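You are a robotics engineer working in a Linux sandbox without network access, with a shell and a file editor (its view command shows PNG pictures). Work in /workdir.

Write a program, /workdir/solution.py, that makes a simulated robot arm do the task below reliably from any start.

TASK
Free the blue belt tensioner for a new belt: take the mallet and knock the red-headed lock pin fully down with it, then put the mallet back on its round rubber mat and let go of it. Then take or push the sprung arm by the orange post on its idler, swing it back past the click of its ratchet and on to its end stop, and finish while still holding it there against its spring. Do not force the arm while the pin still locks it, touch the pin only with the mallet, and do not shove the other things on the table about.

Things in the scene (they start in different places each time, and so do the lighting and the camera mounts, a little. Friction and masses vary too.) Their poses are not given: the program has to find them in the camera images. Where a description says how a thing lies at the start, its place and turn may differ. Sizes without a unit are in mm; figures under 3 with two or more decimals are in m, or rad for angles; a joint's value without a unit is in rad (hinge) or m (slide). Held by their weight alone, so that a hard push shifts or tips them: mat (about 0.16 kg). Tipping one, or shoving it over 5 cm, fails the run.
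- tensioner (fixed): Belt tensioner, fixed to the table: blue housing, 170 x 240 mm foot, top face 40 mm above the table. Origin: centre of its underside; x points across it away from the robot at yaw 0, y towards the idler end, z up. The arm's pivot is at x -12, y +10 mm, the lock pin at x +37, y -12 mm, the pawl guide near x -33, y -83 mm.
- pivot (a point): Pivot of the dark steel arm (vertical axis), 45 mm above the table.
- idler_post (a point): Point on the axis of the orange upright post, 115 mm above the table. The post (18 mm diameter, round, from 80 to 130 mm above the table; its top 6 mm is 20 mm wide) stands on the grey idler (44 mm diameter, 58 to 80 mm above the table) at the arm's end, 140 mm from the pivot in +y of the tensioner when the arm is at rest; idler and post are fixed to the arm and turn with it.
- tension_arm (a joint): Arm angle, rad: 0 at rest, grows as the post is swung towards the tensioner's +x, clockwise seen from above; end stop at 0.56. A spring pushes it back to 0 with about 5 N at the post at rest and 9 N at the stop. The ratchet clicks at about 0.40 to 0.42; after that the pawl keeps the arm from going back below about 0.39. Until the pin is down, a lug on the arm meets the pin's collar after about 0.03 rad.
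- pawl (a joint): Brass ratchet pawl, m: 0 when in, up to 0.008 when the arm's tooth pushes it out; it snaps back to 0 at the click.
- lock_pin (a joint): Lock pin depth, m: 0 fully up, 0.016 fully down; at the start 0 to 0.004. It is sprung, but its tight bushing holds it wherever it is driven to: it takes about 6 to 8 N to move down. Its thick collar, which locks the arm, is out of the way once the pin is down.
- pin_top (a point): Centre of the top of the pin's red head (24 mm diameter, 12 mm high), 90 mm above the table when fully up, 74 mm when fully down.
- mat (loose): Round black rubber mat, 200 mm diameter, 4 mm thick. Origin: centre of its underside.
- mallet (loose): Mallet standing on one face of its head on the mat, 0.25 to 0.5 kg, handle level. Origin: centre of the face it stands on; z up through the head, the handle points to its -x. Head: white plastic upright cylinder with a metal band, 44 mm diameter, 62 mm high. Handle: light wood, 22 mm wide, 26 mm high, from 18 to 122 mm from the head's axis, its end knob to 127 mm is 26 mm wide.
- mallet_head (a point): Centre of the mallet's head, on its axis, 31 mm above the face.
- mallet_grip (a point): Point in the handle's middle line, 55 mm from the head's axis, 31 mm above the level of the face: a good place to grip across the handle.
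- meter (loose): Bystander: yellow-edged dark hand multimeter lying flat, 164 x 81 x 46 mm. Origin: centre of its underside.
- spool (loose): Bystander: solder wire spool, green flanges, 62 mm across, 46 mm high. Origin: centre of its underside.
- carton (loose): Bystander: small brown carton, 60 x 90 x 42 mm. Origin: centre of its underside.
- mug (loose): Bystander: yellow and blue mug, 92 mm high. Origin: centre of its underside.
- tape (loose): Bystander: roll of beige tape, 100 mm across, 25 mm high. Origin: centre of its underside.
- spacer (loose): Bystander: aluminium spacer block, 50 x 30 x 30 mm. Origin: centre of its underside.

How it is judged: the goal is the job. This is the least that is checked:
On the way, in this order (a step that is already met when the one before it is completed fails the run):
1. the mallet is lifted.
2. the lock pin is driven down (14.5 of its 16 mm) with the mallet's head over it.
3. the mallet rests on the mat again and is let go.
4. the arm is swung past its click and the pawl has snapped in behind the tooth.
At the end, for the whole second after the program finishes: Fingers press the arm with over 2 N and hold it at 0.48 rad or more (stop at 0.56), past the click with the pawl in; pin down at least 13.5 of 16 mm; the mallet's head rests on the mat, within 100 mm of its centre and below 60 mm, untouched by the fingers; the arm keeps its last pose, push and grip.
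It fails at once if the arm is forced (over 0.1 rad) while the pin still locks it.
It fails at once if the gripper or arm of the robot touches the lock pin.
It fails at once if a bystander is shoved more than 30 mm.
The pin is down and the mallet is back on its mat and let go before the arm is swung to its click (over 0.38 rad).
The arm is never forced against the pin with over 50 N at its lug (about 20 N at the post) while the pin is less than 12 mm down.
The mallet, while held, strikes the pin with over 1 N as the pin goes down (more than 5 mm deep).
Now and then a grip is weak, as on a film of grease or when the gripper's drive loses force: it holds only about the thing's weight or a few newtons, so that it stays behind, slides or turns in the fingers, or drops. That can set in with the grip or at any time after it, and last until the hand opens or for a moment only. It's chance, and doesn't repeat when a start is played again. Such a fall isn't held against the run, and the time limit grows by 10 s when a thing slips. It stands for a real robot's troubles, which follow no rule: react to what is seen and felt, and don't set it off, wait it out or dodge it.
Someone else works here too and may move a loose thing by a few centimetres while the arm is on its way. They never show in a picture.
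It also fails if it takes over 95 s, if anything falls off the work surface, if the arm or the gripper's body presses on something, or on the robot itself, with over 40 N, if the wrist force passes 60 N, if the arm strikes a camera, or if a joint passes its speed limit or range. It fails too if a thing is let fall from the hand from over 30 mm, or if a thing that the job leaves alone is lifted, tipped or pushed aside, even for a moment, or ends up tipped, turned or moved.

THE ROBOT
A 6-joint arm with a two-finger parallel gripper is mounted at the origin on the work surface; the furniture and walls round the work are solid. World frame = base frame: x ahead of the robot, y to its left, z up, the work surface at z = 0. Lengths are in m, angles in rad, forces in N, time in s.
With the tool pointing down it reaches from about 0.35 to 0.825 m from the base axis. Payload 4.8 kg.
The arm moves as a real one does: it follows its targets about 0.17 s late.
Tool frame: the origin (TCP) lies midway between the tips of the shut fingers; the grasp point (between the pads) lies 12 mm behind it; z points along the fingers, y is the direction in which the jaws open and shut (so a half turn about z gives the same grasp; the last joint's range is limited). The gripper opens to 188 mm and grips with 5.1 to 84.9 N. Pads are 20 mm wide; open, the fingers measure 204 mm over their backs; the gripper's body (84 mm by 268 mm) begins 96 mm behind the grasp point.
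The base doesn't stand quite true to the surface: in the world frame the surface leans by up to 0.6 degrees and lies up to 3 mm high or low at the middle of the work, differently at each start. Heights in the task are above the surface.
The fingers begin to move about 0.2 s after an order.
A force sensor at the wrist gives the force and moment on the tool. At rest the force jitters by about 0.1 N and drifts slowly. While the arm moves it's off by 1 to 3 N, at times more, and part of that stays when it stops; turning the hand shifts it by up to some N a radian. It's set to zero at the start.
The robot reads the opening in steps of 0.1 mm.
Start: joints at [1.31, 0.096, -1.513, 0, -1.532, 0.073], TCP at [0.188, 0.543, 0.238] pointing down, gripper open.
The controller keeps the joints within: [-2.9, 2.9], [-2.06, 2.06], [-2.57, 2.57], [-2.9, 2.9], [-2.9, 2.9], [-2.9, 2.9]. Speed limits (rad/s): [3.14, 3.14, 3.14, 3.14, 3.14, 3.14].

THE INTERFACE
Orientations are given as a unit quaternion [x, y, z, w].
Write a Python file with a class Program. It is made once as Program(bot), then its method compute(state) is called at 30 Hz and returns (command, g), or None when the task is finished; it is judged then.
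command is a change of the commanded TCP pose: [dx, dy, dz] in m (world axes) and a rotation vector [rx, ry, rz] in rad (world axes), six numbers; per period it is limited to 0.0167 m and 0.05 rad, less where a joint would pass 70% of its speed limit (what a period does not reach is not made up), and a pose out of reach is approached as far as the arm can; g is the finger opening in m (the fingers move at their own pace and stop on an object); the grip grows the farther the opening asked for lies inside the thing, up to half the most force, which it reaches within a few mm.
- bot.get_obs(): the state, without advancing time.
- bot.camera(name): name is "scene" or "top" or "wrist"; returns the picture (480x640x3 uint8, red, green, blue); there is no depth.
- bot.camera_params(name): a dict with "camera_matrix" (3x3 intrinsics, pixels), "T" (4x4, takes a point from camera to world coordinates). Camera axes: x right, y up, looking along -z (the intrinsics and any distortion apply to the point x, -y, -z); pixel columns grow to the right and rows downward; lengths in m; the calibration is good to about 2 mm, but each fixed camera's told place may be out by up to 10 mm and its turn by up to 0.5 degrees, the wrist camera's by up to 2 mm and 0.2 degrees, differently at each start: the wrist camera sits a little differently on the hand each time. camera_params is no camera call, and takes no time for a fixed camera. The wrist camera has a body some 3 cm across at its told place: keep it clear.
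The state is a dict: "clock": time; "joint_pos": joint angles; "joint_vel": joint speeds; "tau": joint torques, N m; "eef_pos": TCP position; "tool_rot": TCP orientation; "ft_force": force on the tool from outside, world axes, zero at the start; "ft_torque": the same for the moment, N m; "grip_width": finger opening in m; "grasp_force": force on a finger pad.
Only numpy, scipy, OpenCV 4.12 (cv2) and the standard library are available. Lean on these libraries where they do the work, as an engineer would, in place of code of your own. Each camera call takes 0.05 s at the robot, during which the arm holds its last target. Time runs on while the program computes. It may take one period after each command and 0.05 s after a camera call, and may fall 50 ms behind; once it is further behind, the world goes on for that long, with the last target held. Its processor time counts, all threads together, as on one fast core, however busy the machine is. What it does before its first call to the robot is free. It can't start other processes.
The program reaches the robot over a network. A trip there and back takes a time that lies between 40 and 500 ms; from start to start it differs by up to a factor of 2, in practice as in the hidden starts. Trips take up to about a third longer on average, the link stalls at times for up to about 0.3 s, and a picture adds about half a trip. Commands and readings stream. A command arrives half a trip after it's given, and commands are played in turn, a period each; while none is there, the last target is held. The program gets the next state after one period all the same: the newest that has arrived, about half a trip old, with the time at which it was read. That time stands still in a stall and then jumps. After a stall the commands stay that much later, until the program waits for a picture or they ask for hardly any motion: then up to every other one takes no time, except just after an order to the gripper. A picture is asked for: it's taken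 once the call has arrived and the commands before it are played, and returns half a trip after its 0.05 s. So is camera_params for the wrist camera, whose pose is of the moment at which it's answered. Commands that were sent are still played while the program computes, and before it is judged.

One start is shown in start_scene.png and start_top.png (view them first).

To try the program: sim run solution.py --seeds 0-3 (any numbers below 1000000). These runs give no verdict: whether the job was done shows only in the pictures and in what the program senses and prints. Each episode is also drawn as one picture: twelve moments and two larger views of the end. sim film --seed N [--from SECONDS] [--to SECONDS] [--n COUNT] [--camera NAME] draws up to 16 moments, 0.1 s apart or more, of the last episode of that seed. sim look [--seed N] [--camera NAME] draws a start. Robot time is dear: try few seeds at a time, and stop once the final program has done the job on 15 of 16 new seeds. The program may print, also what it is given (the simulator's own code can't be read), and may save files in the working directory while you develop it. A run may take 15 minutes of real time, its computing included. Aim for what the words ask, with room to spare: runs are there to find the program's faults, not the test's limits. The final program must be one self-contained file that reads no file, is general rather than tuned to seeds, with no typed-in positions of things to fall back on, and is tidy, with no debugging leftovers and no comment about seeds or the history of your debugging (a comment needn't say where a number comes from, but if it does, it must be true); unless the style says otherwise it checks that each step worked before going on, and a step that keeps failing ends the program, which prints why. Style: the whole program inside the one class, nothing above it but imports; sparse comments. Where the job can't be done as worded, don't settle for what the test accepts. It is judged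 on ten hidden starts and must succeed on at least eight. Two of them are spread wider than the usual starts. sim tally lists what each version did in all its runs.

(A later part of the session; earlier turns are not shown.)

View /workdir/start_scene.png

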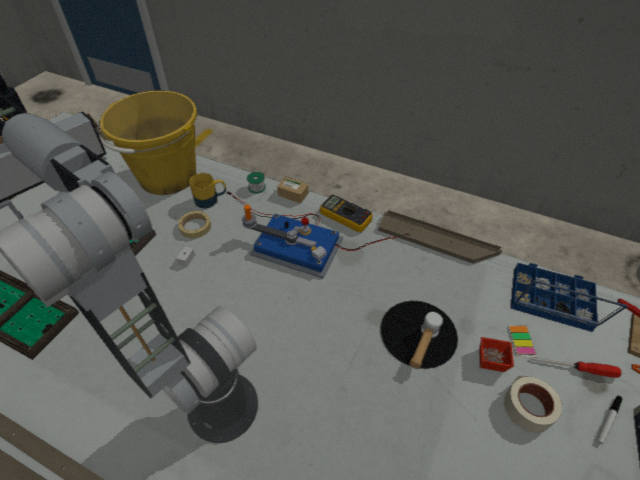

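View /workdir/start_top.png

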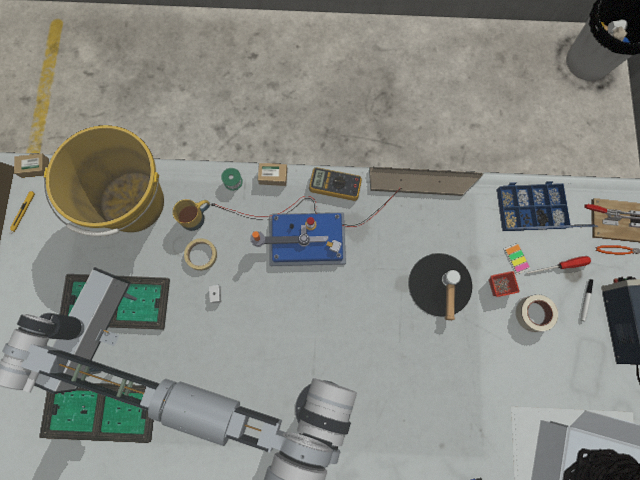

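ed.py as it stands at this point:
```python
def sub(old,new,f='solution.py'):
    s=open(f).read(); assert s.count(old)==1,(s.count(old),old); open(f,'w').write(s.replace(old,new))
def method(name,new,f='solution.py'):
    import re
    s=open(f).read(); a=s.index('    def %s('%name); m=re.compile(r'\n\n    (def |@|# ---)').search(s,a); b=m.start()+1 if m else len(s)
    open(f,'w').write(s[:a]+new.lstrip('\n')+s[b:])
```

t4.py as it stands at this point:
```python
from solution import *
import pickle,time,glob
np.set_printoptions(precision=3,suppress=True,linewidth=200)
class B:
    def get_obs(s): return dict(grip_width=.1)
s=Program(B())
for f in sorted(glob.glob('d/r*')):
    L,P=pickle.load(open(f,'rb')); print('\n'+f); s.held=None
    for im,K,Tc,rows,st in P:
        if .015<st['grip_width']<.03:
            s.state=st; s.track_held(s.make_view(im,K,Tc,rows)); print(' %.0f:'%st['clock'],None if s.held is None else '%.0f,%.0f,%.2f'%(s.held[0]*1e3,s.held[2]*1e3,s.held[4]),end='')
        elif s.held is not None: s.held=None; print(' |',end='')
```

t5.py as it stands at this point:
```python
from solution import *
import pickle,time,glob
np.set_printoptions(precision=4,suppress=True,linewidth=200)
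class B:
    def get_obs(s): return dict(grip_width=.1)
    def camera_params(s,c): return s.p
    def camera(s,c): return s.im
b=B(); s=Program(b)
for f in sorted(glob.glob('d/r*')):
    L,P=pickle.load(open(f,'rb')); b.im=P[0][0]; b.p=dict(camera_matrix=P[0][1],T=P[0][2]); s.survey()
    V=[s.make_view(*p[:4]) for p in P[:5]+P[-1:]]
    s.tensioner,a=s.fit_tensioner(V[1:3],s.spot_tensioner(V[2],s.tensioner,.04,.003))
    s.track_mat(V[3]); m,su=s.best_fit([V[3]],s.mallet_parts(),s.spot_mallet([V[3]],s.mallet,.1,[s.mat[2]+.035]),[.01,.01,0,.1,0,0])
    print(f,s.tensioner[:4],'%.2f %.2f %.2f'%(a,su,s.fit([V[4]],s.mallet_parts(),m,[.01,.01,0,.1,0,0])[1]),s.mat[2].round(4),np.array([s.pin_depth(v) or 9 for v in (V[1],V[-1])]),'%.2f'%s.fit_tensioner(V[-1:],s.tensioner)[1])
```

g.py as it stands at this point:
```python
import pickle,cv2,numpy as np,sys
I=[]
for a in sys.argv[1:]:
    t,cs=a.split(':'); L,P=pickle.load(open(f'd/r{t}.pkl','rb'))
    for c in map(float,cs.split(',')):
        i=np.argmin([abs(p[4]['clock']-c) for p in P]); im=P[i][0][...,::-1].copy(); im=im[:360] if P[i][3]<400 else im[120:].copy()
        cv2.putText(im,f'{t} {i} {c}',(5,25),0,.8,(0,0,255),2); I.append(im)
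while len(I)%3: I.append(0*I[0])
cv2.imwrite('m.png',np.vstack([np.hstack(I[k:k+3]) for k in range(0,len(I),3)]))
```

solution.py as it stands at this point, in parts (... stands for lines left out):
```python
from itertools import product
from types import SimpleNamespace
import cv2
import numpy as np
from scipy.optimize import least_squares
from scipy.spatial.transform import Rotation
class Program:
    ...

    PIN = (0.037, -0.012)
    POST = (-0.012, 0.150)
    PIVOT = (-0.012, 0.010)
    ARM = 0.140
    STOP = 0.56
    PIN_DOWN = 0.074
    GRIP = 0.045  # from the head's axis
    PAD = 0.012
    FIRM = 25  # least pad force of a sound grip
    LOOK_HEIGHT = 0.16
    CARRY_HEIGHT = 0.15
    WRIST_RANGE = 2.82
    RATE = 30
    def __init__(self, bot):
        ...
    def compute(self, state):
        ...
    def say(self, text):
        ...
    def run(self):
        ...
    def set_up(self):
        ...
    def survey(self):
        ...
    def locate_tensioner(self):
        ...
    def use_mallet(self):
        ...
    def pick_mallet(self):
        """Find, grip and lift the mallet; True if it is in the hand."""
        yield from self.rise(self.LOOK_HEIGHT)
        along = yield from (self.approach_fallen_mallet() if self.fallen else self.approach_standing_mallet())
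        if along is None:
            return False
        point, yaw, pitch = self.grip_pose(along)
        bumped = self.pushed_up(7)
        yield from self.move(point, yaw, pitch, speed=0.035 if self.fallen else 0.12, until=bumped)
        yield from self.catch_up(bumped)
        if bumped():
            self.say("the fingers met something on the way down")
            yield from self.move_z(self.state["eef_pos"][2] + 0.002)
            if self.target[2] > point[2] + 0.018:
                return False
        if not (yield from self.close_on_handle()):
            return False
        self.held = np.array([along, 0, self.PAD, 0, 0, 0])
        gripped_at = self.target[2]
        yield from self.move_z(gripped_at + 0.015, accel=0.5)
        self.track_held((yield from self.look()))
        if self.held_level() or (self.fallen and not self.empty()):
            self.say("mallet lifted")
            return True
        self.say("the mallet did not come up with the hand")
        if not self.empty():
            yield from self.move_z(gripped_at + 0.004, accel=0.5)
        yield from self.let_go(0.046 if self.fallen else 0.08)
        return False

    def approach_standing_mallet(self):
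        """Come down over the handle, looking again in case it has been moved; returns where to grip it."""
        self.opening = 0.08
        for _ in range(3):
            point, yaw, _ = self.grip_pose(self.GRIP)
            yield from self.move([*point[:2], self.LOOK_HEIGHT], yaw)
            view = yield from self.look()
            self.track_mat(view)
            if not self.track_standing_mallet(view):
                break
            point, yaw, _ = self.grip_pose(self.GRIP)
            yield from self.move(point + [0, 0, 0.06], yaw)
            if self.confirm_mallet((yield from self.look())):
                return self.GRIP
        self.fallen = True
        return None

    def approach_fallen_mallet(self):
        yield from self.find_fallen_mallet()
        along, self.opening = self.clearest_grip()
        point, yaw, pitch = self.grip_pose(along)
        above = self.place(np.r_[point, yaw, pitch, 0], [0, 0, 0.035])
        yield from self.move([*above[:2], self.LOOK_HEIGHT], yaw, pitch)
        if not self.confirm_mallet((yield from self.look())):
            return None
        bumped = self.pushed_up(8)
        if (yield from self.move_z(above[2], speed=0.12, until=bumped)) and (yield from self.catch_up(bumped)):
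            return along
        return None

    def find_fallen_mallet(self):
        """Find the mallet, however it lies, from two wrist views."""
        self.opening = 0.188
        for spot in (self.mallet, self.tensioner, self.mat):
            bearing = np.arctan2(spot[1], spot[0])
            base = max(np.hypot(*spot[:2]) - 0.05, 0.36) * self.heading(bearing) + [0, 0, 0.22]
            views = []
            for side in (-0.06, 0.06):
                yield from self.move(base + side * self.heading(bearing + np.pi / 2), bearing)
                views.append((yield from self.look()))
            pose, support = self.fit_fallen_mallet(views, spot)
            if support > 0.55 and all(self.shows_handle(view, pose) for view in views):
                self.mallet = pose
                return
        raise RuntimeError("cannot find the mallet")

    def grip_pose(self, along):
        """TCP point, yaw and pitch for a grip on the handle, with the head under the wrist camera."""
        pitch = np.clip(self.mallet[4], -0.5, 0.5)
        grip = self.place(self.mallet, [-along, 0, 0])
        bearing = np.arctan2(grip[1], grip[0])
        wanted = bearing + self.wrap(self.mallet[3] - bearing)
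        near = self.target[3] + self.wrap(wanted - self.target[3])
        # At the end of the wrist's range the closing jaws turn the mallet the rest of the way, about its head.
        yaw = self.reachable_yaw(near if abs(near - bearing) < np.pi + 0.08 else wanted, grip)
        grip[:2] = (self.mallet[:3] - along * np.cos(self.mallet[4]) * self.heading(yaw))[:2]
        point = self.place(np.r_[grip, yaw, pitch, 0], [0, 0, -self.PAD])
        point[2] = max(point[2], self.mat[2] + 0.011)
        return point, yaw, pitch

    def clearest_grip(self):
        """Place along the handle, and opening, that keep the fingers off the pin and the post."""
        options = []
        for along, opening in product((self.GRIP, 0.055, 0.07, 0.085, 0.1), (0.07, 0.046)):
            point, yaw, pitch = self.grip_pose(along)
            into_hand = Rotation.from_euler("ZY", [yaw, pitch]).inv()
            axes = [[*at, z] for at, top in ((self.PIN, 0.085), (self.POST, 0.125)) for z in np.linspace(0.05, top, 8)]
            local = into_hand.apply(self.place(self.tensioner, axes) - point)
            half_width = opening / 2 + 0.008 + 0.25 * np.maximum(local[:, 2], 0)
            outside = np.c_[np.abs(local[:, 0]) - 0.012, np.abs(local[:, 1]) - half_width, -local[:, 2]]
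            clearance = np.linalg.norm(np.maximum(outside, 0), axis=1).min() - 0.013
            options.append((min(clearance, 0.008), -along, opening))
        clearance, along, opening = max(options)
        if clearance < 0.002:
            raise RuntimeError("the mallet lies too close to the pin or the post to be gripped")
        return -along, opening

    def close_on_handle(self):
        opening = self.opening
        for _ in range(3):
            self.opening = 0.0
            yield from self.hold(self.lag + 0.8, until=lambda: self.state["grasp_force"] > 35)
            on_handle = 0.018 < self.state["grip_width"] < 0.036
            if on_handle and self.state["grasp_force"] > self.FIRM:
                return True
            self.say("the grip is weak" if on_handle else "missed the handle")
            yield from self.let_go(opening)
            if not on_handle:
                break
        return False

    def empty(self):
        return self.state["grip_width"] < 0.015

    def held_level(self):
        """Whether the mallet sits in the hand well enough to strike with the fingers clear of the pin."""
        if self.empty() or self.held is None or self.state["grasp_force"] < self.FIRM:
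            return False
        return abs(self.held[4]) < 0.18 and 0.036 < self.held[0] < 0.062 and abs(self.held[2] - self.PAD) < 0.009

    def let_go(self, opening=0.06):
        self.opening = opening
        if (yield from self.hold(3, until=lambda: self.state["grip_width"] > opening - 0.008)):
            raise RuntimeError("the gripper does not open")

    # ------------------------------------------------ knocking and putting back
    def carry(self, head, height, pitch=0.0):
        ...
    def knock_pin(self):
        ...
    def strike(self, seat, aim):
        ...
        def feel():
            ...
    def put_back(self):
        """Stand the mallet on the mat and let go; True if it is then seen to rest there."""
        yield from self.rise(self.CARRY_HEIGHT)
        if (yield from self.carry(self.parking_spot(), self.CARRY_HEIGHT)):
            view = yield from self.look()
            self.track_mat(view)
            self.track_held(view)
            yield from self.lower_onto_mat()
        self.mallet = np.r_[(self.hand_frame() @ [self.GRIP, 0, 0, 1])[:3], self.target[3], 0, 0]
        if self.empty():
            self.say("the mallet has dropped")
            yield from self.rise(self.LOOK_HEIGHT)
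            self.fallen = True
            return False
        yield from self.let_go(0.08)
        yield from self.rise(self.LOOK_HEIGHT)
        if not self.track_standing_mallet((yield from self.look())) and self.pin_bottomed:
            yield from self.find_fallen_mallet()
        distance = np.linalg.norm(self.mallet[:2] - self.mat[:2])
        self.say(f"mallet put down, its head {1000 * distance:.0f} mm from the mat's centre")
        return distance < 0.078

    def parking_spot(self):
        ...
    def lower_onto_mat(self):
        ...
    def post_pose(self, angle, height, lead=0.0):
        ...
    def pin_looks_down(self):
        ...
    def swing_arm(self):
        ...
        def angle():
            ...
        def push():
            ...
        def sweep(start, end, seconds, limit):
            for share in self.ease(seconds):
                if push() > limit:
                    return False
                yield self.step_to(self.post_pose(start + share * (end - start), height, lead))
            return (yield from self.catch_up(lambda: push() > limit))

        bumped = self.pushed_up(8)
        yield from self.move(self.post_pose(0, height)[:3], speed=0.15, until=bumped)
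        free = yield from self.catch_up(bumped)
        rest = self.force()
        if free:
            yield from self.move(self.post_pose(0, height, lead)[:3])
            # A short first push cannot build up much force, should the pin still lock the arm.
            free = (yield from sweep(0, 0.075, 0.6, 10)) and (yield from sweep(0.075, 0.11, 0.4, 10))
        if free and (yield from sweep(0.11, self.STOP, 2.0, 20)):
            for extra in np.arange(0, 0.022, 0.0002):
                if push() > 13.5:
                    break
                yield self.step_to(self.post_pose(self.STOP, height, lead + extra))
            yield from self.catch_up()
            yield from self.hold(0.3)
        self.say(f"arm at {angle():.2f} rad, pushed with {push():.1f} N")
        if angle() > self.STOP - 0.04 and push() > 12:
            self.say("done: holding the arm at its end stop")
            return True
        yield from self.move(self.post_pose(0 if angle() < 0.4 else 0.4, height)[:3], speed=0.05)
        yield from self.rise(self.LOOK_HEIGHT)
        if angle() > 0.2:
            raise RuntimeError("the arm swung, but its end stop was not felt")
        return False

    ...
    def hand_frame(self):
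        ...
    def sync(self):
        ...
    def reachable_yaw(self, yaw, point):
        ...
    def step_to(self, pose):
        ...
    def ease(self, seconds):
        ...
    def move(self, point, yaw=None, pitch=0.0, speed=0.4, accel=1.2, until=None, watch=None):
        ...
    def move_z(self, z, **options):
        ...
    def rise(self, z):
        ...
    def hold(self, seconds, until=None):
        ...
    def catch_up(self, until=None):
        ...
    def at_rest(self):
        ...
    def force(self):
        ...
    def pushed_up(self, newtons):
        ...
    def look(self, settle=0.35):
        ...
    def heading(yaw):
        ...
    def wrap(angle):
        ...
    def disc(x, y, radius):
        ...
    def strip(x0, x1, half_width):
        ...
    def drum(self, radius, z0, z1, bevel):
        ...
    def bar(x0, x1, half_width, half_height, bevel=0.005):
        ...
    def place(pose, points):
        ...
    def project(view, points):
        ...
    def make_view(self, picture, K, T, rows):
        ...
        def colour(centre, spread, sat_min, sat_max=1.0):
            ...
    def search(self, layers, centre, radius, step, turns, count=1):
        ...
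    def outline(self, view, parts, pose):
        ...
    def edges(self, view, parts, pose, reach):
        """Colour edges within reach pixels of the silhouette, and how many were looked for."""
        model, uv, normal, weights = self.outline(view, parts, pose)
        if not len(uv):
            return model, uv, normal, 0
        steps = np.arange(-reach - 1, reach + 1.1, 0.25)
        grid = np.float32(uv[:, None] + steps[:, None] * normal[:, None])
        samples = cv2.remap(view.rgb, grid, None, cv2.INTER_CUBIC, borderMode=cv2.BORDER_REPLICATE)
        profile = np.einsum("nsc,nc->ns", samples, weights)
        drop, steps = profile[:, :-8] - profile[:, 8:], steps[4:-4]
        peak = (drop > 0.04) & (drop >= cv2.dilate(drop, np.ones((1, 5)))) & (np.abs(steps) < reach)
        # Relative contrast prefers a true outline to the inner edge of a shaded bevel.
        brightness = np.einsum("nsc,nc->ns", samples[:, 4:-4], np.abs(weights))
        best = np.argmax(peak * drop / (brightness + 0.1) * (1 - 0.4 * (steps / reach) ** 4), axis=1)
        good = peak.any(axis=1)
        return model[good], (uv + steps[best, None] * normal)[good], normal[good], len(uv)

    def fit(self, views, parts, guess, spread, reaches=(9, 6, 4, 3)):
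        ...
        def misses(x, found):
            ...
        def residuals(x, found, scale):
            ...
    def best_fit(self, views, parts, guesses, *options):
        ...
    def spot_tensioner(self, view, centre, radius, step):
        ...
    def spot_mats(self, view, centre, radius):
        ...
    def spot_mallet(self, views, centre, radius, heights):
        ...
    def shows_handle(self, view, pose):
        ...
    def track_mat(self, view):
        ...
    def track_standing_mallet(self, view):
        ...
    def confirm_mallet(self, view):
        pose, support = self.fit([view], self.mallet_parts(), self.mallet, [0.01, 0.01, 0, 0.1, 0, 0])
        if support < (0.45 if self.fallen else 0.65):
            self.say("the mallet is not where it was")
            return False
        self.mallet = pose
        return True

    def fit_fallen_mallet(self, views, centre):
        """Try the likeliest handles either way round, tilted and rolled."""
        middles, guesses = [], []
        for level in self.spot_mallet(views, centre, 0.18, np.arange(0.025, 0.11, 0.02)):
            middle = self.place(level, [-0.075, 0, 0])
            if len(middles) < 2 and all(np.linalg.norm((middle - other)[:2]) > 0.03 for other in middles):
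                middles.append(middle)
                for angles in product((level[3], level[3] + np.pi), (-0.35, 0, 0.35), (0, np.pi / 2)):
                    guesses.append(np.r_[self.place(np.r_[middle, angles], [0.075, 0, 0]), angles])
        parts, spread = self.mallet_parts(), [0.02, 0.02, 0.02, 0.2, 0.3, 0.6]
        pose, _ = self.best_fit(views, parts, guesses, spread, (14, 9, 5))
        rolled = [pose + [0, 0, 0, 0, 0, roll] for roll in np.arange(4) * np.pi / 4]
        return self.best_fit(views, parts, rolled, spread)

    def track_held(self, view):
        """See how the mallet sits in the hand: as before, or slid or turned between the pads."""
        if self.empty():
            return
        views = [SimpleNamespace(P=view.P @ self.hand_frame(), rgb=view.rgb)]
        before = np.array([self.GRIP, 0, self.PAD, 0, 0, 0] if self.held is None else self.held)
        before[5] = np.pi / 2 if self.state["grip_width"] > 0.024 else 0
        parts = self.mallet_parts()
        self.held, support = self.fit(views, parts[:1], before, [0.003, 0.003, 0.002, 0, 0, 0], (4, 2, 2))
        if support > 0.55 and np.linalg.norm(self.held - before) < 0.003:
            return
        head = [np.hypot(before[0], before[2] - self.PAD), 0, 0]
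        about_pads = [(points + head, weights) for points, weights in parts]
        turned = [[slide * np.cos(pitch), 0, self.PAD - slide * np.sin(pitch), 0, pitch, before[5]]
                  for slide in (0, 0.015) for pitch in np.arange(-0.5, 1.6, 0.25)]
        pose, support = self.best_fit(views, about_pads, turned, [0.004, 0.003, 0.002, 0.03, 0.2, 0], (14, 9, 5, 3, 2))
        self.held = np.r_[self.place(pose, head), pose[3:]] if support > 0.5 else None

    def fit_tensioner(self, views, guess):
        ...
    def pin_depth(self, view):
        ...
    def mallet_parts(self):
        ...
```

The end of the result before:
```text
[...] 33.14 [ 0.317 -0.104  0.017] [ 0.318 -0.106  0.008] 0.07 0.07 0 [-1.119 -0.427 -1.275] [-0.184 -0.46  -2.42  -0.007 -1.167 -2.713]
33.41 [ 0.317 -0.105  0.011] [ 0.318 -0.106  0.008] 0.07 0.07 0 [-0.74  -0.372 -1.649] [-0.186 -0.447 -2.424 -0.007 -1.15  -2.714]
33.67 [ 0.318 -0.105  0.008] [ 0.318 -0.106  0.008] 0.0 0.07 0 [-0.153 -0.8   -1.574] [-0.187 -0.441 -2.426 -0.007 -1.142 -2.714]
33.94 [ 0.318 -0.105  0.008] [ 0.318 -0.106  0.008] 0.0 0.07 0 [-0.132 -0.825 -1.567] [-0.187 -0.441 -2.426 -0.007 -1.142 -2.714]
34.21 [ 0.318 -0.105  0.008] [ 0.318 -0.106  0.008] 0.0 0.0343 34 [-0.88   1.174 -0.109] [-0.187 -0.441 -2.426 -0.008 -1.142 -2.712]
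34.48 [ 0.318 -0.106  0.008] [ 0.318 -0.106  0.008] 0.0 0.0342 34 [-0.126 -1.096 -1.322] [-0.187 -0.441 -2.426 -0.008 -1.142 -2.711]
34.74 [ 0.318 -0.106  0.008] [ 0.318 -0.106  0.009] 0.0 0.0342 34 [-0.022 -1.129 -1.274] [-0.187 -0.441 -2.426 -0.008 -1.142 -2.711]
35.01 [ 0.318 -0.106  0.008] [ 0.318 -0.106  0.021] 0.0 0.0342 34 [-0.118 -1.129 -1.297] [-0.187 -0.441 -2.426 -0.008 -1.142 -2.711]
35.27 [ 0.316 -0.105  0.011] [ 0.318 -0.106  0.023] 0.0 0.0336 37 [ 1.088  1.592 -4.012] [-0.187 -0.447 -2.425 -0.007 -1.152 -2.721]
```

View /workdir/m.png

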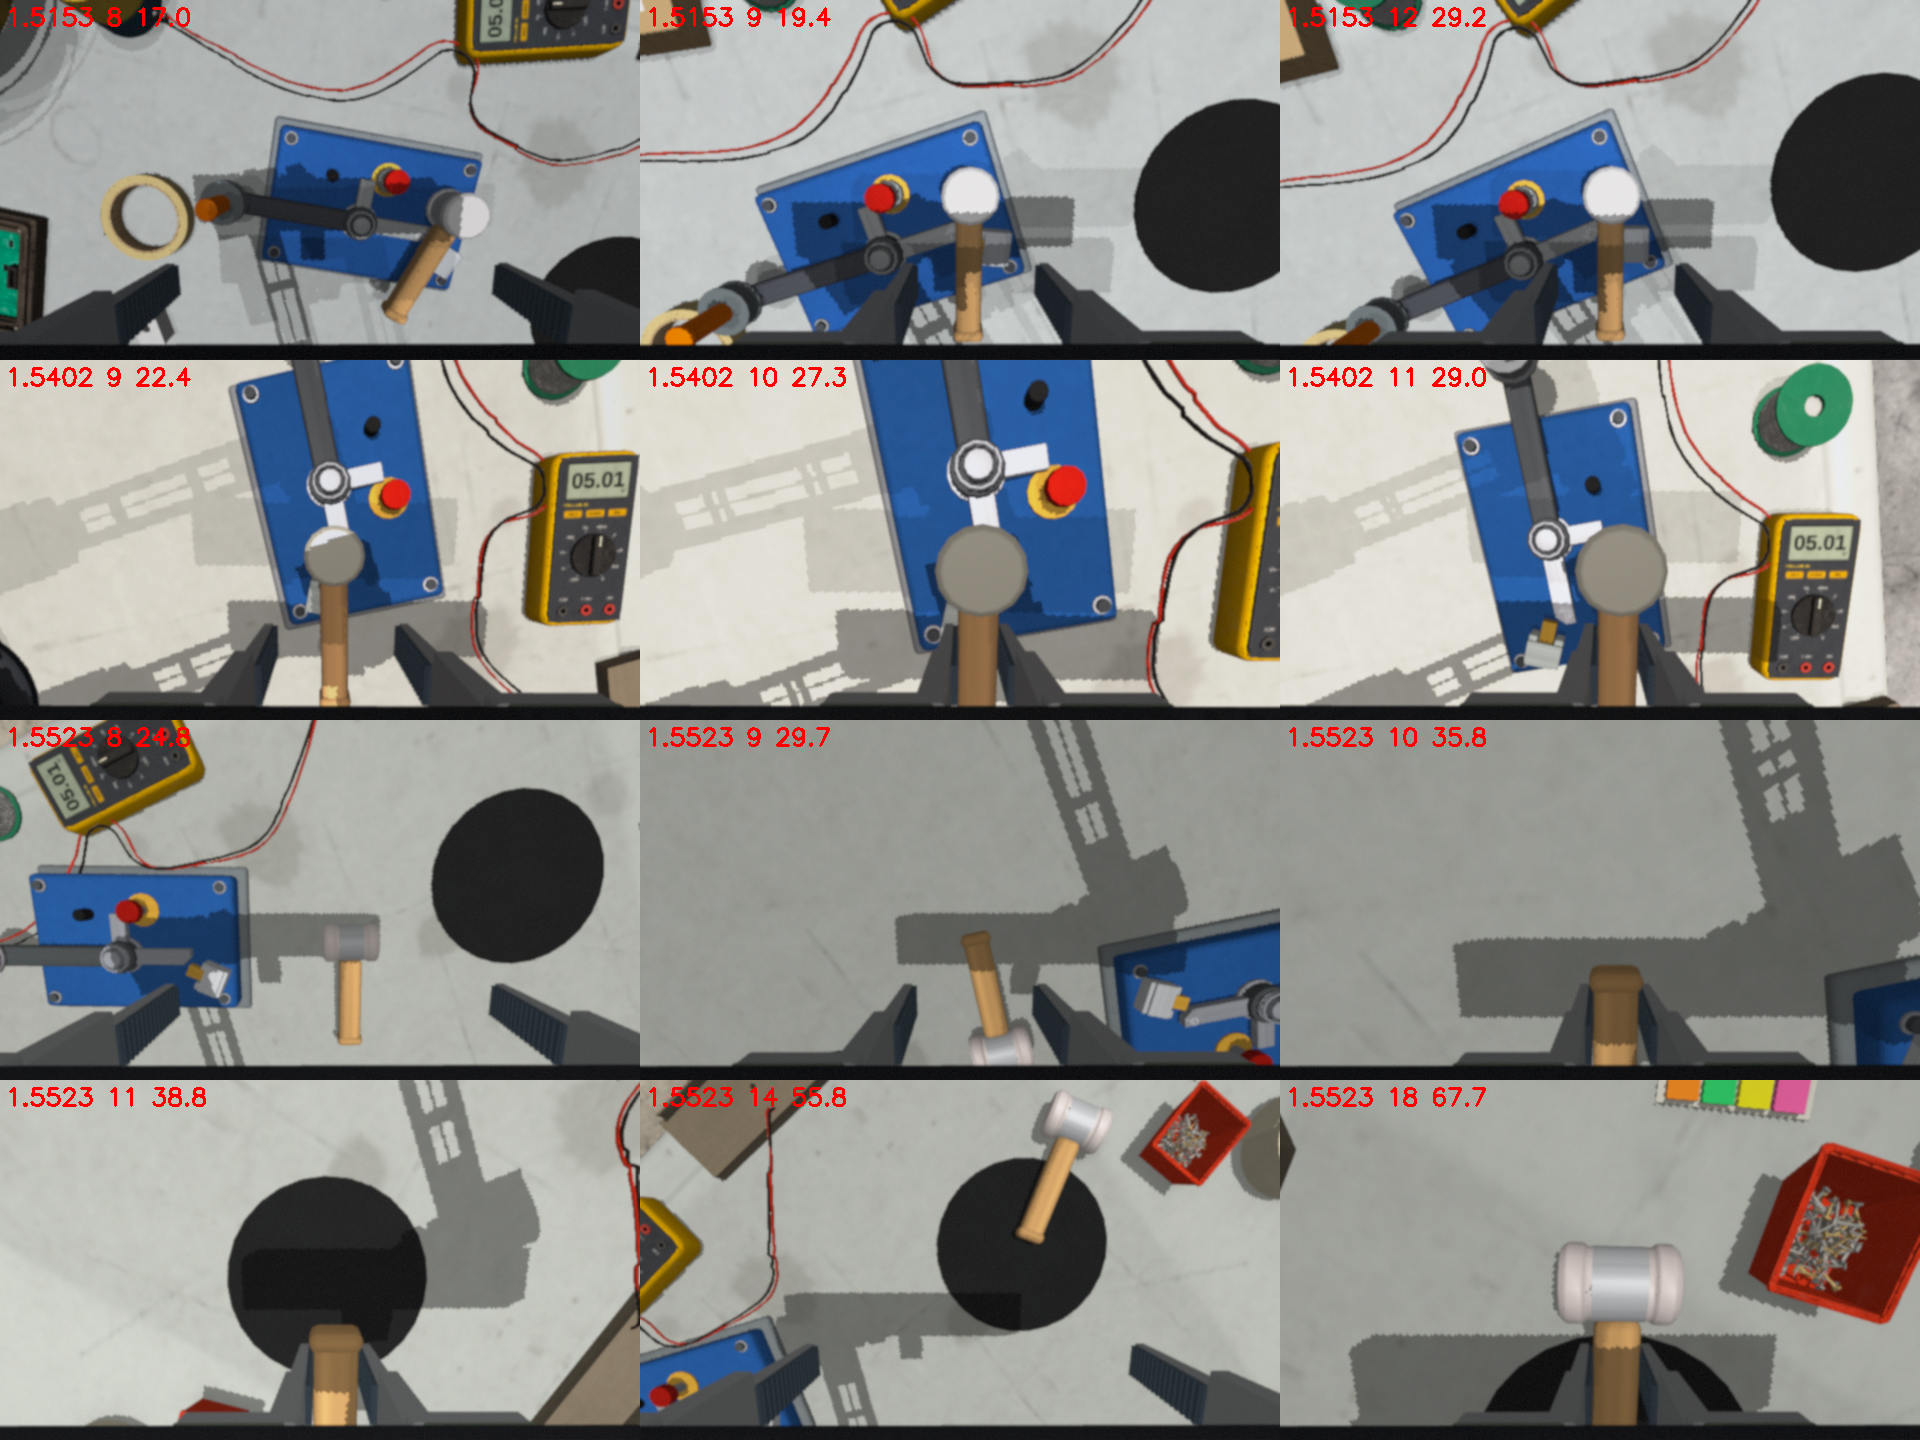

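```bash
cd /workdir; python3 - <<'E'
from ed import *
# edges of either polarity for the head
sub('''        drop, steps = profile[:, :-8] - profile[:, 8:], steps[4:-4]
''','''        drop, steps = profile[:, :-8] - profile[:, 8:], steps[4:-4]
        # A colourless part may be brighter or darker than its background.
        drop = np.where(weights.min(axis=1, keepdims=True) >= 0, np.abs(drop), drop)
''')
sub('if support > 0.55 and np.linalg.norm(self.held - before) < 0.003','if support > 0.5 and np.linalg.norm(self.held - before) < 0.003')
method('track_standing_mallet','''
    def track_resting_mallet(self, view):
        """Look for the mallet at the level of the mat, standing or on its side."""
        for height, pitch, roll in ((0.035, 0, 0), (0.026, -0.08, np.pi / 2)):
            spots = self.spot_mallet([view], self.mallet, 0.1, [self.mat[2] + height])
            guesses = [spot + [0, 0, 0, 0, pitch, roll] for spot in spots]
            pose, support = self.best_fit([view], self.mallet_parts(), guesses, [0.01, 0.01, 0, 0.1, 0, 0])
            self.fallen = support < 0.72
            if not self.fallen:
                self.mallet = pose
                return True
        return False
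''')
s=open('solution.py').read().replace('track_standing_mallet','track_resting_mallet').replace('approach_standing_mallet','approach_resting_mallet'); open('solution.py','w').write(s)
sub('''        parts, spread = self.mallet_parts(), [0.02, 0.02, 0.02, 0.2, 0.3, 0.6]
        pose, _ = self.best_fit(views, parts, guesses, spread, (14, 9, 5))
        rolled = [pose + [0, 0, 0, 0, 0, roll] for roll in np.arange(4) * np.pi / 4]
        return self.best_fit(views, parts, rolled, spread)
''','''        parts, spread = self.mallet_parts(), [0.02, 0.02, 0.02, 0.2, 0.3, 0.6]

        def merit(fit):
            """A head that lies outside the pictures must not count as confirmed."""
            heads = np.array([self.project(view, fit[0][:3]) for view in views])
            in_sight = np.all((heads > 15) & (heads < np.array(views[0].rgb.shape[1::-1]) - 15), axis=1)
            return fit[1] * (0.6 + 0.4 * in_sight.mean())

        pose, _ = max((self.fit(views, parts, guess, spread, (14, 9, 5)) for guess in guesses), key=merit)
        rolled = [pose + [0, 0, 0, 0, 0, roll] for roll in np.arange(4) * np.pi / 4]
        fit = self.best_fit(views, parts, rolled, spread)
        return fit[0], merit(fit)
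''')
sub('+ [0, 0, 0.22]','+ [0, 0, 0.24]')
sub("max(np.hypot(*spot[:2]) - 0.05, 0.36)","max(np.hypot(*spot[:2]) - 0.07, 0.35)")
sub('if support < (0.45 if self.fallen else 0.65):','if support < (0.52 if self.fallen else 0.65):')
sub('''    def grip_pose(self, along):''','''    def grip_pose(self, along, lift=0.0):''')
sub('''        point[2] = max(point[2], self.mat[2] + 0.011)
''','''        point[2] = max(point[2], self.mat[2] + 0.011) + lift
''')
method('clearest_grip','''
    def clearest_grip(self):
        """Place along the handle, extra height and opening that keep the fingers off the tensioner."""
        options = []
        for along, opening in product((self.GRIP, 0.055, 0.07, 0.085, 0.1), (0.07, 0.05, 0.038)):
            point, yaw, pitch = self.grip_pose(along)
            lift = max(0, self.floor_under_fingers(point, yaw, opening) + 0.004 - point[2])
            clearance = self.clearance(point + [0, 0, lift], yaw, pitch, opening)
            if clearance > 0.003 and lift < 0.02:
                cost = 3 * lift + along - 0.3 * opening - 5 * min(clearance, 0.009)
                options.append((cost, along, lift, opening))
        if not options:
            raise RuntimeError("the mallet lies too close to the tensioner's parts to be gripped")
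        return min(options)[1:]

    def floor_under_fingers(self, point, yaw, opening):
        """Height of the tensioner's low parts under the strip that the closing fingers sweep."""
        strip = [[x, y, 0] for x in (-0.013, 0, 0.013) for y in np.linspace(-1, 1, 15) * (opening / 2 + 0.01)]
        under = self.place(np.r_[point, yaw, 0, 0], strip) - self.tensioner[:3]
        x, y, _ = Rotation.from_euler("z", -self.tensioner[3]).apply(under).T
        tops = [top for cx, cy, half_x, half_y, top in self.LOW_PARTS
                if np.any((abs(x - cx) < half_x) & (abs(y - cy) < half_y))]
        return self.tensioner[2] + max(tops, default=0)

    def clearance(self, point, yaw, pitch, opening):
        """Gap between the tapering fingers and the pin or the post."""
        axes = [[*at, z] for at, top in ((self.PIN, 0.085), (self.POST, 0.125)) for z in np.linspace(0.05, top, 8)]
        local = Rotation.from_euler("ZY", [yaw, pitch]).inv().apply(self.place(self.tensioner, axes) - point)
        half_width = opening / 2 + 0.008 + 0.25 * np.maximum(local[:, 2], 0)
        outside = np.c_[np.abs(local[:, 0]) - 0.012, np.abs(local[:, 1]) - half_width, -local[:, 2]]
        return np.linalg.norm(np.maximum(outside, 0), axis=1).min() - 0.013
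''')
sub('''    GRIP = 0.045''','''    # Rough boxes (x, y, half sizes, top) round the housing, arm, pawl guide, pivot, lug and stop peg, and idler.
    LOW_PARTS = ((0, 0, 0.085, 0.12, 0.042), (-0.012, 0.04, 0.012, 0.11, 0.056),
                 (-0.033, -0.083, 0.022, 0.024, 0.062), (-0.012, 0.01, 0.018, 0.018, 0.07),
                 (0.015, 0.03, 0.02, 0.03, 0.062), (-0.012, 0.15, 0.023, 0.023, 0.08))
    GRIP = 0.045''')
sub('''        along = yield from (self.approach_fallen_mallet() if self.fallen else self.approach_resting_mallet())
        if along is None:
            return False
        point, yaw, pitch = self.grip_pose(along)
''','''        grip = yield from (self.approach_fallen_mallet() if self.fallen else self.approach_resting_mallet())
        if grip is None:
            return False
        along, lift = grip
        point, yaw, pitch = self.grip_pose(along, lift)
        opening = self.opening
''')
sub('''        self.held = np.array([along, 0, self.PAD, 0, 0, 0])
''','''        self.held = np.array([along, 0, self.PAD - lift, 0, 0, 0])
''')
sub("self.let_go(0.046 if self.fallen else 0.08)","self.let_go(opening)")
sub("def let_go(self, opening=0.06)","def let_go(self, opening)")
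sub('''                return self.GRIP
''','''                return self.GRIP, 0.0
''')
sub('''        along, self.opening = self.clearest_grip()
        point, yaw, pitch = self.grip_pose(along)
''','''        along, lift, self.opening = self.clearest_grip()
        point, yaw, pitch = self.grip_pose(along, lift)
''')
sub('''            return along
''','''            return along, lift
''')
sub('''            free = (yield from sweep(0, 0.075, 0.6, 10)) and (yield from sweep(0.075, 0.11, 0.4, 10))
        if free and (yield from sweep(0.11, self.STOP, 2.0, 20)):
            for extra in np.arange(0, 0.022, 0.0002):
                if push() > 13.5:
                    break
                yield self.step_to(self.post_pose(self.STOP, height, lead + extra))
            yield from self.catch_up()
            yield from self.hold(0.3)
        self.say(f"arm at {angle():.2f} rad, pushed with {push():.1f} N")
        if angle() > self.STOP - 0.04 and push() > 12:
            self.say("done: holding the arm at its end stop")
            return True
        yield from self.move(self.post_pose(0 if angle() < 0.4 else 0.4, height)[:3], speed=0.05)
        yield from self.rise(self.LOOK_HEIGHT)
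        if angle() > 0.2:
            raise RuntimeError("the arm swung, but its end stop was not felt")
        return False
''','''            free = (yield from sweep(0, 0.075, 0.6, 10)) and (yield from sweep(0.075, 0.11, 0.4, 11))
        if not free:
            self.say("the arm does not give way")
            yield from self.move(self.post_pose(0, self.target[2])[:3])
            yield from self.rise(self.LOOK_HEIGHT)
            return False
        if not (yield from sweep(0.11, self.STOP, 2.0, 25)):
            raise RuntimeError("the arm jams before its end stop")
        at_stop = min(push() + 3, 16)
        for extra in np.arange(0, 0.022, 0.0002):
            if push() > at_stop:
                break
            yield self.step_to(self.post_pose(self.STOP, height, lead + extra))
        yield from self.catch_up()
        yield from self.hold(0.3)
        if abs(angle() - self.STOP) > 0.06 or push() < at_stop - 1.5:
            raise RuntimeError(f"no end stop felt: arm at {angle():.2f} rad, pushed with {push():.0f} N")
        self.say(f"done: holding the arm at its end stop, {angle():.2f} rad, with {push():.0f} N")
        return True
''')
E
cat > t6.py <<'E'
from solution import *
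import pickle,time
np.set_printoptions(precision=4,suppress=True,linewidth=200)
class B:
    def get_obs(s): return dict(grip_width=.1)
s=Program(B()); s.mat=np.zeros(6); s.target=np.zeros(6)
for t,ten,cs in (('1.5153',[.4599,.124,.0015,.0614],(17,27.2)),('1.5402',[.4562,.1076,0,-.025],(19.3,)),('1.5523',[.5124,.0895,0,5.889],(24.8,55.8,77.4))):
    L,P=pickle.load(open(f'd/r{t}.pkl','rb')); s.tensioner=np.r_[ten,0,0]
    for c in cs:
        i=np.argmin([abs(p[4]['clock']-c) for p in P]); V=[s.make_view(*p[:4]) for p in P[i-1:i+1]]; t0=time.process_time()
        s.mallet,su=s.fit_fallen_mallet(V,(P[i][4]['eef_pos']+P[i-1][4]['eef_pos'])*.55); print(t,c,s.mallet,round(su,2),[bool(s.shows_handle(v,s.mallet)) for v in V],np.array(s.clearest_grip()),time.process_time()-t0)
E
OMP_NUM_THREADS=1 python3 t6.py; python3 t4.py; echo; python3 t5.py
```

```text
1.5153 17 [ 0.482   0.0443  0.0709  6.0281 -0.0073 -0.04  ] 0.85 [True, True] [0.045 0.009 0.07 ] 0.991355005
1.5153 27.2 [ 0.4783  0.0385  0.0706  5.9427 -0.0174  0.0058] 0.83 [True, True] [0.045  0.0097 0.07  ] 0.7173698930000001
1.5402 19.3 [ 0.4321  0.0604  0.0851  1.3355 -0.0268  3.1594] 0.64 [True, True] [0.045 0.    0.07 ] 1.0359569419999999
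1.5523 24.8 [ 0.4241 -0.1331  0.0286  5.9203 -0.0715  2.9154] 0.57 [True, True] [0.045 0.    0.07 ] 0.9786578050000001
1.5523 55.8 [ 0.4779 -0.4557  0.0171  5.243   0.0083  1.6292] 0.66 [True, True] [0.045 0.    0.07 ] 1.1379252799999993
1.5523 77.4 [ 0.4241 -0.3684  0.0276  5.2342 -0.1042  1.5808] 0.86 [True, True] [0.045 0.    0.07 ] 0.7756233730000002

d/r1.5131.pkl
 13: 45,13,0.00 15: 44,12,0.00 18: 44,12,0.00 20: 44,13,0.00 | 29: 45,13,0.00 32: 45,13,0.00 34: 45,13,0.00 | 43: 45,13,0.00 46: 45,13,0.00 49: 45,12,0.00 51: 45,12,0.00 56: 44,18,-0.11 |
d/r1.5153.pkl
 11: 46,13,0.00 |
d/r1.5171.pkl
 14: 45,12,0.00 18: 44,12,0.00 20: 45,12,0.00 | 31: 45,12,0.00 35: 45,12,0.00 38: 46,-1,0.12 | 49: 45,13,0.00 53: 45,13,0.00 56: 45,13,0.00 | 67: 45,12,0.00 70: 45,12,0.00 73: 45,12,0.00 | 84: 45,12,0.00 88: 45,12,0.00 90: 45,12,0.00
d/r1.5199.pkl
 13: 45,11,0.00 16: 45,11,0.00 21: 45,11,0.00 |
d/r1.5280.pkl
 14: 46,13,0.00 16: 46,13,0.00 18: 46,13,0.00 20: 46,12,0.00 23: 46,12,0.00 25: 46,12,0.00 27: 46,12,0.00 30: 46,12,0.00 32: 46,12,0.00 34: 46,12,0.00 37: 46,12,0.00 39: 46,13,0.00 41: 46,13,0.00 |
d/r1.5393.pkl
 13: 44,12,0.00 15: 44,12,0.00 19: 43,4,0.16 |
d/r1.5395.pkl
 12: 45,13,0.00 15: 45,13,0.00 19: 45,13,0.00 |
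d/r1.5402.pkl
 12: 44,13,0.00 15: None 27: 44,10,0.00 29: 44,10,0.00 32: 44,10,0.00 | 42: 46,13,0.00 45: 45,13,0.00 50: 46,14,0.00 |
d/r1.5427.pkl
 14: 45,13,0.00 18: 45,13,0.00 23: 45,13,0.00 |
d/r1.5447.pkl
 14: 44,12,0.00 17: 44,12,0.00 19: 44,12,0.00 | 28: 44,12,0.00 31: 44,12,0.00 35: 44,12,0.00 |
d/r1.5450.pkl
 16: 45,12,0.00 19: 45,12,0.00 22: 45,12,0.00 24: 45,12,0.00 | 35: 44,12,0.00 38: 44,12,0.00 40: 44,12,0.00 42: 44,12,0.00 | 54: 41,-1,0.08 | 61: 43,11,0.00 64: 43,11,0.00 66: 43,11,0.00 | 77: 44,12,0.00 80: 44,12,0.00 82: 44,12,0.00 85: 44,12,0.00 88: 44,12,0.00 92: 44,12,0.00 | 103: 44,12,0.00 106: 43,5,0.16 108: 43,5,0.16 |
d/r1.5496.pkl
 14: 43,-1,0.04 | 22: 45,11,0.00 25: 45,11,0.00 27: 45,11,0.00 32: 44,12,0.00 |
d/r1.5523.pkl
 14: 45,13,0.00 17: 45,13,0.00 | 36: None 39: None 68: 45,11,0.00 70: 45,13,0.00 |
d/r1.5131.pkl [ 0.5449  0.0657 -0.0038  5.9407] 0.68 0.91 1.00 -0.0051 [0.0035 0.0163] 0.73
d/r1.5153.pkl [0.4599 0.124  0.0015 0.0614] 0.64 0.89 1.00 -0.0032 [0.0003 0.0028] 0.77
d/r1.5171.pkl [0.5638 0.1296 0.     6.0378] 0.64 0.91 1.00 0.0001 [0.0028 9.    ] 0.00
d/r1.5199.pkl [ 0.5198  0.1764 -0.0014  0.0599] 0.68 0.96 0.99 -0.001 [0.0013 0.0162] 0.73
d/r1.5280.pkl [0.5164 0.0893 0.0025 5.9758] 0.64 0.98 0.98 -0.0001 [0.0016 0.016 ] 0.29
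d/r1.5393.pkl [ 0.4945 -0.1043  0.      5.7201] 0.69 0.94 1.00 -0.0002 [0.002  0.0167] 0.69
d/r1.5395.pkl [ 0.538  -0.0356 -0.0015  0.2546] 0.65 0.89 1.00 -0.0041 [0.0026 0.017 ] 0.75
d/r1.5402.pkl [ 0.4562  0.1076 -0.0006 -0.0251] 0.57 0.93 1.00 -0.0021 [0.0015 0.0167] 0.72
d/r1.5427.pkl [ 0.5166  0.201  -0.0009  0.0294] 0.68 0.91 1.00 -0.0075 [0.0011 0.0163] 0.69
d/r1.5447.pkl [ 0.4582  0.1303 -0.0011  0.5009] 0.76 0.87 1.00 -0.0009 [0.0007 0.0163] 0.73
d/r1.5450.pkl [ 0.5226 -0.0574  0.001   0.1682] 0.70 0.89 0.98 0.002 [0.0016 9.    ] 0.00
d/r1.5496.pkl [ 0.4972  0.0501 -0.0013  6.1511] 0.68 0.89 0.95 -0.0043 [0.0001 0.0158] 0.70
d/r1.5523.pkl [ 0.5124  0.0895 -0.0004  5.8892] 0.69 0.88 0.99 -0.0027 [0.0021 0.0159] 0.74
```

```bash
cd /workdir; python3 - <<'E'
from ed import *
sub('(drop > 0.04)','(drop > 0.025)')
sub('if support > 0.55 and all(','if support > 0.48 and all(')
sub('(0.52 if self.fallen','(0.5 if self.fallen')
E
OMP_NUM_THREADS=1 python3 t6.py; python3 t4.py | tail -8; echo
mk(){ (cat solution.py dev.py; echo "DIST,BACK,G,N=$2"; cat inj.py) > inj_$1.py; }
mk a .30,0,.03,10; mk b .004,0,.03,10; mk c .3,0,.02182,9999;  mk d .5,0,.03,10
for x in a:7 b:12 c:13 d:14; do sim run inj_${x%:*}.py --seeds ${x#*:}; done > o.txt; grep -v "track_mat\|pin_depth\|fit_tens" o.txt
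```

```text
1.5153 17 [ 0.482   0.0443  0.0708  6.0278 -0.0057 -0.0407] 0.85 [True, True] [0.045  0.0089 0.07  ] 0.774429722
1.5153 27.2 [ 0.4783  0.0385  0.0707  5.9428 -0.0193  0.0058] 0.84 [True, True] [0.045  0.0097 0.07  ] 0.560897862
1.5402 19.3 [ 0.4323  0.0604  0.0858  1.3374 -0.0264  3.1666] 0.69 [True, True] [0.045 0.    0.07 ] 0.7959370149999998
1.5523 24.8 [ 0.4168 -0.1314  0.0235  5.9016 -0.1078  1.5315] 0.59 [True, True] [0.045 0.    0.07 ] 0.7633399130000003
1.5523 55.8 [ 0.4773 -0.4558  0.0187  5.2362  0.0072  2.5173] 0.66 [True, True] [0.045 0.    0.07 ] 0.7950453130000006
1.5523 77.4 [ 0.4241 -0.3684  0.0276  5.2342 -0.1042  1.5808] 0.86 [True, True] [0.045 0.    0.07 ] 0.5438432660000005
d/r1.5447.pkl
 14: 44,12,0.00 17: 44,12,0.00 19: 44,12,0.00 | 28: 44,12,0.00 31: 44,12,0.00 35: 44,12,0.00 |
d/r1.5450.pkl
 16: 45,12,0.00 19: 45,12,0.00 22: 45,12,0.00 24: 45,12,0.00 | 35: 44,12,0.00 38: 44,12,0.00 40: 44,12,0.00 42: 44,12,0.00 | 54: 41,-1,0.08 | 61: 43,11,0.00 64: 43,11,0.00 66: 43,11,0.00 | 77: 44,12,0.00 80: 44,12,0.00 82: 44,12,0.00 85: 44,12,0.00 88: 44,12,0.00 92: 44,12,0.00 | 103: 44,12,0.00 106: 42,5,0.17 108: 42,5,0.17 |
d/r1.5496.pkl
 14: 43,-1,0.04 | 22: 45,11,0.00 25: 45,11,0.00 27: 45,11,0.00 32: 44,12,0.00 |
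d/r1.5523.pkl
 14: 45,13,0.00 17: 45,13,0.00 | 36: None 39: None 68: 45,11,0.00 70: 45,13,0.00 |
seed 7: ran (46.06 s, 1.85 s of it while the program computed)
  peaks (forces smoothed over 0.04 s; joint_speed as a share of its limit): {'wrist_N': 19.43, 'joint_speed': 0.61}
  printed:
          7.1 best track_resting_mallet [ 0.4407 -0.2169  0.0318  0.2249  0.      0.    ] 0.89
          8.5 confirm_mallet [ 0.4396 -0.2162  0.0318  0.2232  0.      0.    ] 1.00
          11.4 track_held [0.0456 0.0006 0.0132 0.     0.     0.    ] 0.89 w 0.0218 F 42
     11.4 s  mallet lifted
    INJECT 12.8583
     14.1 s  the mallet has slipped
     14.1 s  the mallet has dropped
          17.1 best fit_fallen_mallet [ 0.4866  0.0571  0.0717 -0.021   0.0116 -0.0424] 0.88
          19.5 confirm_mallet [ 0.4859  0.0575  0.0717 -0.0315  0.0116 -0.0424] 0.83
          24.3 track_held [0.0454 0.001  0.0049 0.     0.     0.    ] 0.87 w 0.0217 F 42
     24.3 s  mallet lifted
          25.8 track_held [0.0454 0.0009 0.0049 0.     0.     0.    ] 0.86 w 0.0217 F 42
     27.7 s  knock: 23 N, -1.9 mm from the seat
          29.7 track_held [0.0453 0.0008 0.0055 0.     0.     0.    ] 0.88 w 0.0217 F 42
          33.5 best track_resting_mallet [ 0.4268 -0.2163  0.0317 -0.0221  0.      0.    ] 0.93
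     33.5 s  mallet put down, its head 30 mm from the mat's centre
     36.4 s  pin seen 16.2 mm down
     44.6 s  done: holding the arm at its end stop, 0.57 rad, with 17 N
    log 1.5153
seed 7 drawn, picture: /workdir/pics/film_19_7.png
1 run
seed 12: ran (34.82 s, 3.32 s of it while the program computed)
  peaks (forces smoothed over 0.04 s; joint_speed as a share of its limit): {'wrist_N': 41.61, 'joint_speed': 0.48}
  printed:
          8.7 best track_resting_mallet [ 0.5113 -0.3181  0.0365  4.5397  0.      0.    ] 0.98
          10.2 confirm_mallet [ 0.5109 -0.3174  0.0365  4.5403  0.      0.    ] 1.00
          13.4 track_held [0.0444 0.0001 0.0135 0.     0.     0.    ] 0.97 w 0.0218 F 42
     13.4 s  mallet lifted
          16.8 track_held [0.0444 0.0002 0.0135 0.     0.     0.    ] 0.94 w 0.0218 F 42
    INJECT 16.3583
     17.8 s  knock: 43 N, +27.6 mm from the seat
     18.4 s  the mallet has slipped
     18.4 s  the mallet has dropped
          23.3 best fit_fallen_mallet [ 0.481   0.3536  0.0518  5.0151 -0.4632  0.4371] 0.27
          27.2 best fit_fallen_mallet [ 0.4784  0.3469  0.0491  5.6327 -0.4969  0.5734] 0.31
          32.6 best fit_fallen_mallet [ 0.4141 -0.1066  0.0943  5.2244  0.0382  0.0163] 0.23
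     32.6 s  giving up: cannot find the mallet
    log 1.5465
seed 12 drawn, picture: /workdir/pics/film_20_12.png
1 run
seed 13: ran (50.13 s, 2.12 s of it while the program computed)
  peaks (forces smoothed over 0.04 s; joint_speed as a share of its limit): {'wrist_N': 19.58, 'joint_speed': 0.57}
  printed:
          7.7 best track_resting_mallet [ 0.4789 -0.319   0.0335  6.0152  0.      0.    ] 0.94
          9.2 confirm_mallet [ 0.4788 -0.3183  0.0335  6.0134  0.      0.    ] 1.00
          12.2 track_held [ 0.0457 -0.0001  0.0118  0.      0.      0.    ] 0.34 w 0.0218 F 42
          12.2 best track_held [ 0.0022 -0.0012  0.011   0.0021  0.0354  0.    ] 1.00
     12.2 s  mallet lifted
    INJECT 13.8667
          15.2 track_held [ 0.0473 -0.001   0.0096  0.0021  0.0354  0.    ] 0.29 w 0.0219 F 6
          15.2 best track_held [-0.0024 -0.0012  0.0097  0.0089  0.6192  0.    ] 0.84
     15.2 s  the mallet has slipped
          17.5 track_held [ 0.0362 -0.0011 -0.0189  0.0089  0.6192  0.    ] 0.75 w 0.0219 F 6
          21.3 best track_resting_mallet [ 0.4321 -0.2768  0.0336  6.0144  0.      0.    ] 1.00
     21.3 s  mallet put down, its head 7 mm from the mat's centre
          22.8 best track_resting_mallet [ 0.4302 -0.2758  0.0328  6.0174  0.      0.    ] 0.94
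          24.2 confirm_mallet [ 0.4322 -0.2758  0.0328  6.0156  0.      0.    ] 1.00
          27.2 track_held [ 0.0449 -0.0007  0.0128  0.      0.      0.    ] 0.88 w 0.0218 F 42
     27.2 s  mallet lifted
          29.6 track_held [ 0.045  -0.0007  0.0125  0.      0.      0.    ] 0.85 w 0.0218 F 42
     31.5 s  knock: 22 N, -2.4 mm from the seat
          33.3 track_held [ 0.0449 -0.0007  0.0128  0.      0.      0.    ] 0.88 w 0.0218 F 42
          37.2 best track_resting_mallet [ 0.4696 -0.2875  0.0332  6.0271  0.      0.    ] 0.94
     37.2 s  mallet put down, its head 31 mm from the mat's centre
     40.2 s  pin seen 16.8 mm down
     48.6 s  done: holding the arm at its end stop, 0.58 rad, with 15 N
    log 1.5293
seed 13 drawn, picture: /workdir/pics/film_21_13.png
1 run
seed 14: ran (54.53 s, 1.99 s of it while the program computed)
  peaks (forces smoothed over 0.04 s; joint_speed as a share of its limit): {'wrist_N': 18.05, 'joint_speed': 0.53}
  printed:
          8.8 best track_resting_mallet [ 0.5231 -0.436   0.0352  1.4082  0.      0.    ] 0.88
          10.2 confirm_mallet [ 0.523  -0.4358  0.0352  1.4075  0.      0.    ] 1.00
          13.4 track_held [ 0.0459 -0.0003  0.0099  0.      0.      0.    ] 0.93 w 0.0218 F 42
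     13.4 s  mallet lifted
    INJECT 14.3417
     15.2 s  the mallet has dropped
          19.9 best fit_fallen_mallet [ 0.529  -0.3551  0.026   3.902  -0.1435  1.5734] 0.91
          23.9 confirm_mallet [ 0.5309 -0.354   0.026   3.9073 -0.1435  1.5734] 0.90
          29.6 track_held [ 0.0449 -0.0002  0.0104  0.      0.      1.5708] 0.62 w 0.0258 F 42
     29.6 s  mallet lifted
          32.5 track_held [ 0.0449 -0.0002  0.0097  0.      0.      1.5708] 0.57 w 0.0258 F 42
     34.5 s  knock: 17 N, -2.0 mm from the seat
          37.1 track_held [ 0.0448 -0.0002  0.0099  0.      0.      1.5708] 0.65 w 0.0258 F 42
          41.1 best track_resting_mallet [ 0.4736 -0.4367  0.0351  3.8674  0.      0.    ] 0.34
          41.1 best track_resting_mallet [ 0.4829 -0.4332  0.0261  3.9113 -0.08    1.5708] 0.86
     41.1 s  mallet put down, its head 27 mm from the mat's centre
     44.5 s  pin seen 16.7 mm down
     53.0 s  done: holding the arm at its end stop, 0.58 rad, with 15 N
    log 1.5159
seed 14 drawn, picture: /workdir/pics/film_22_14.png
1 run
```

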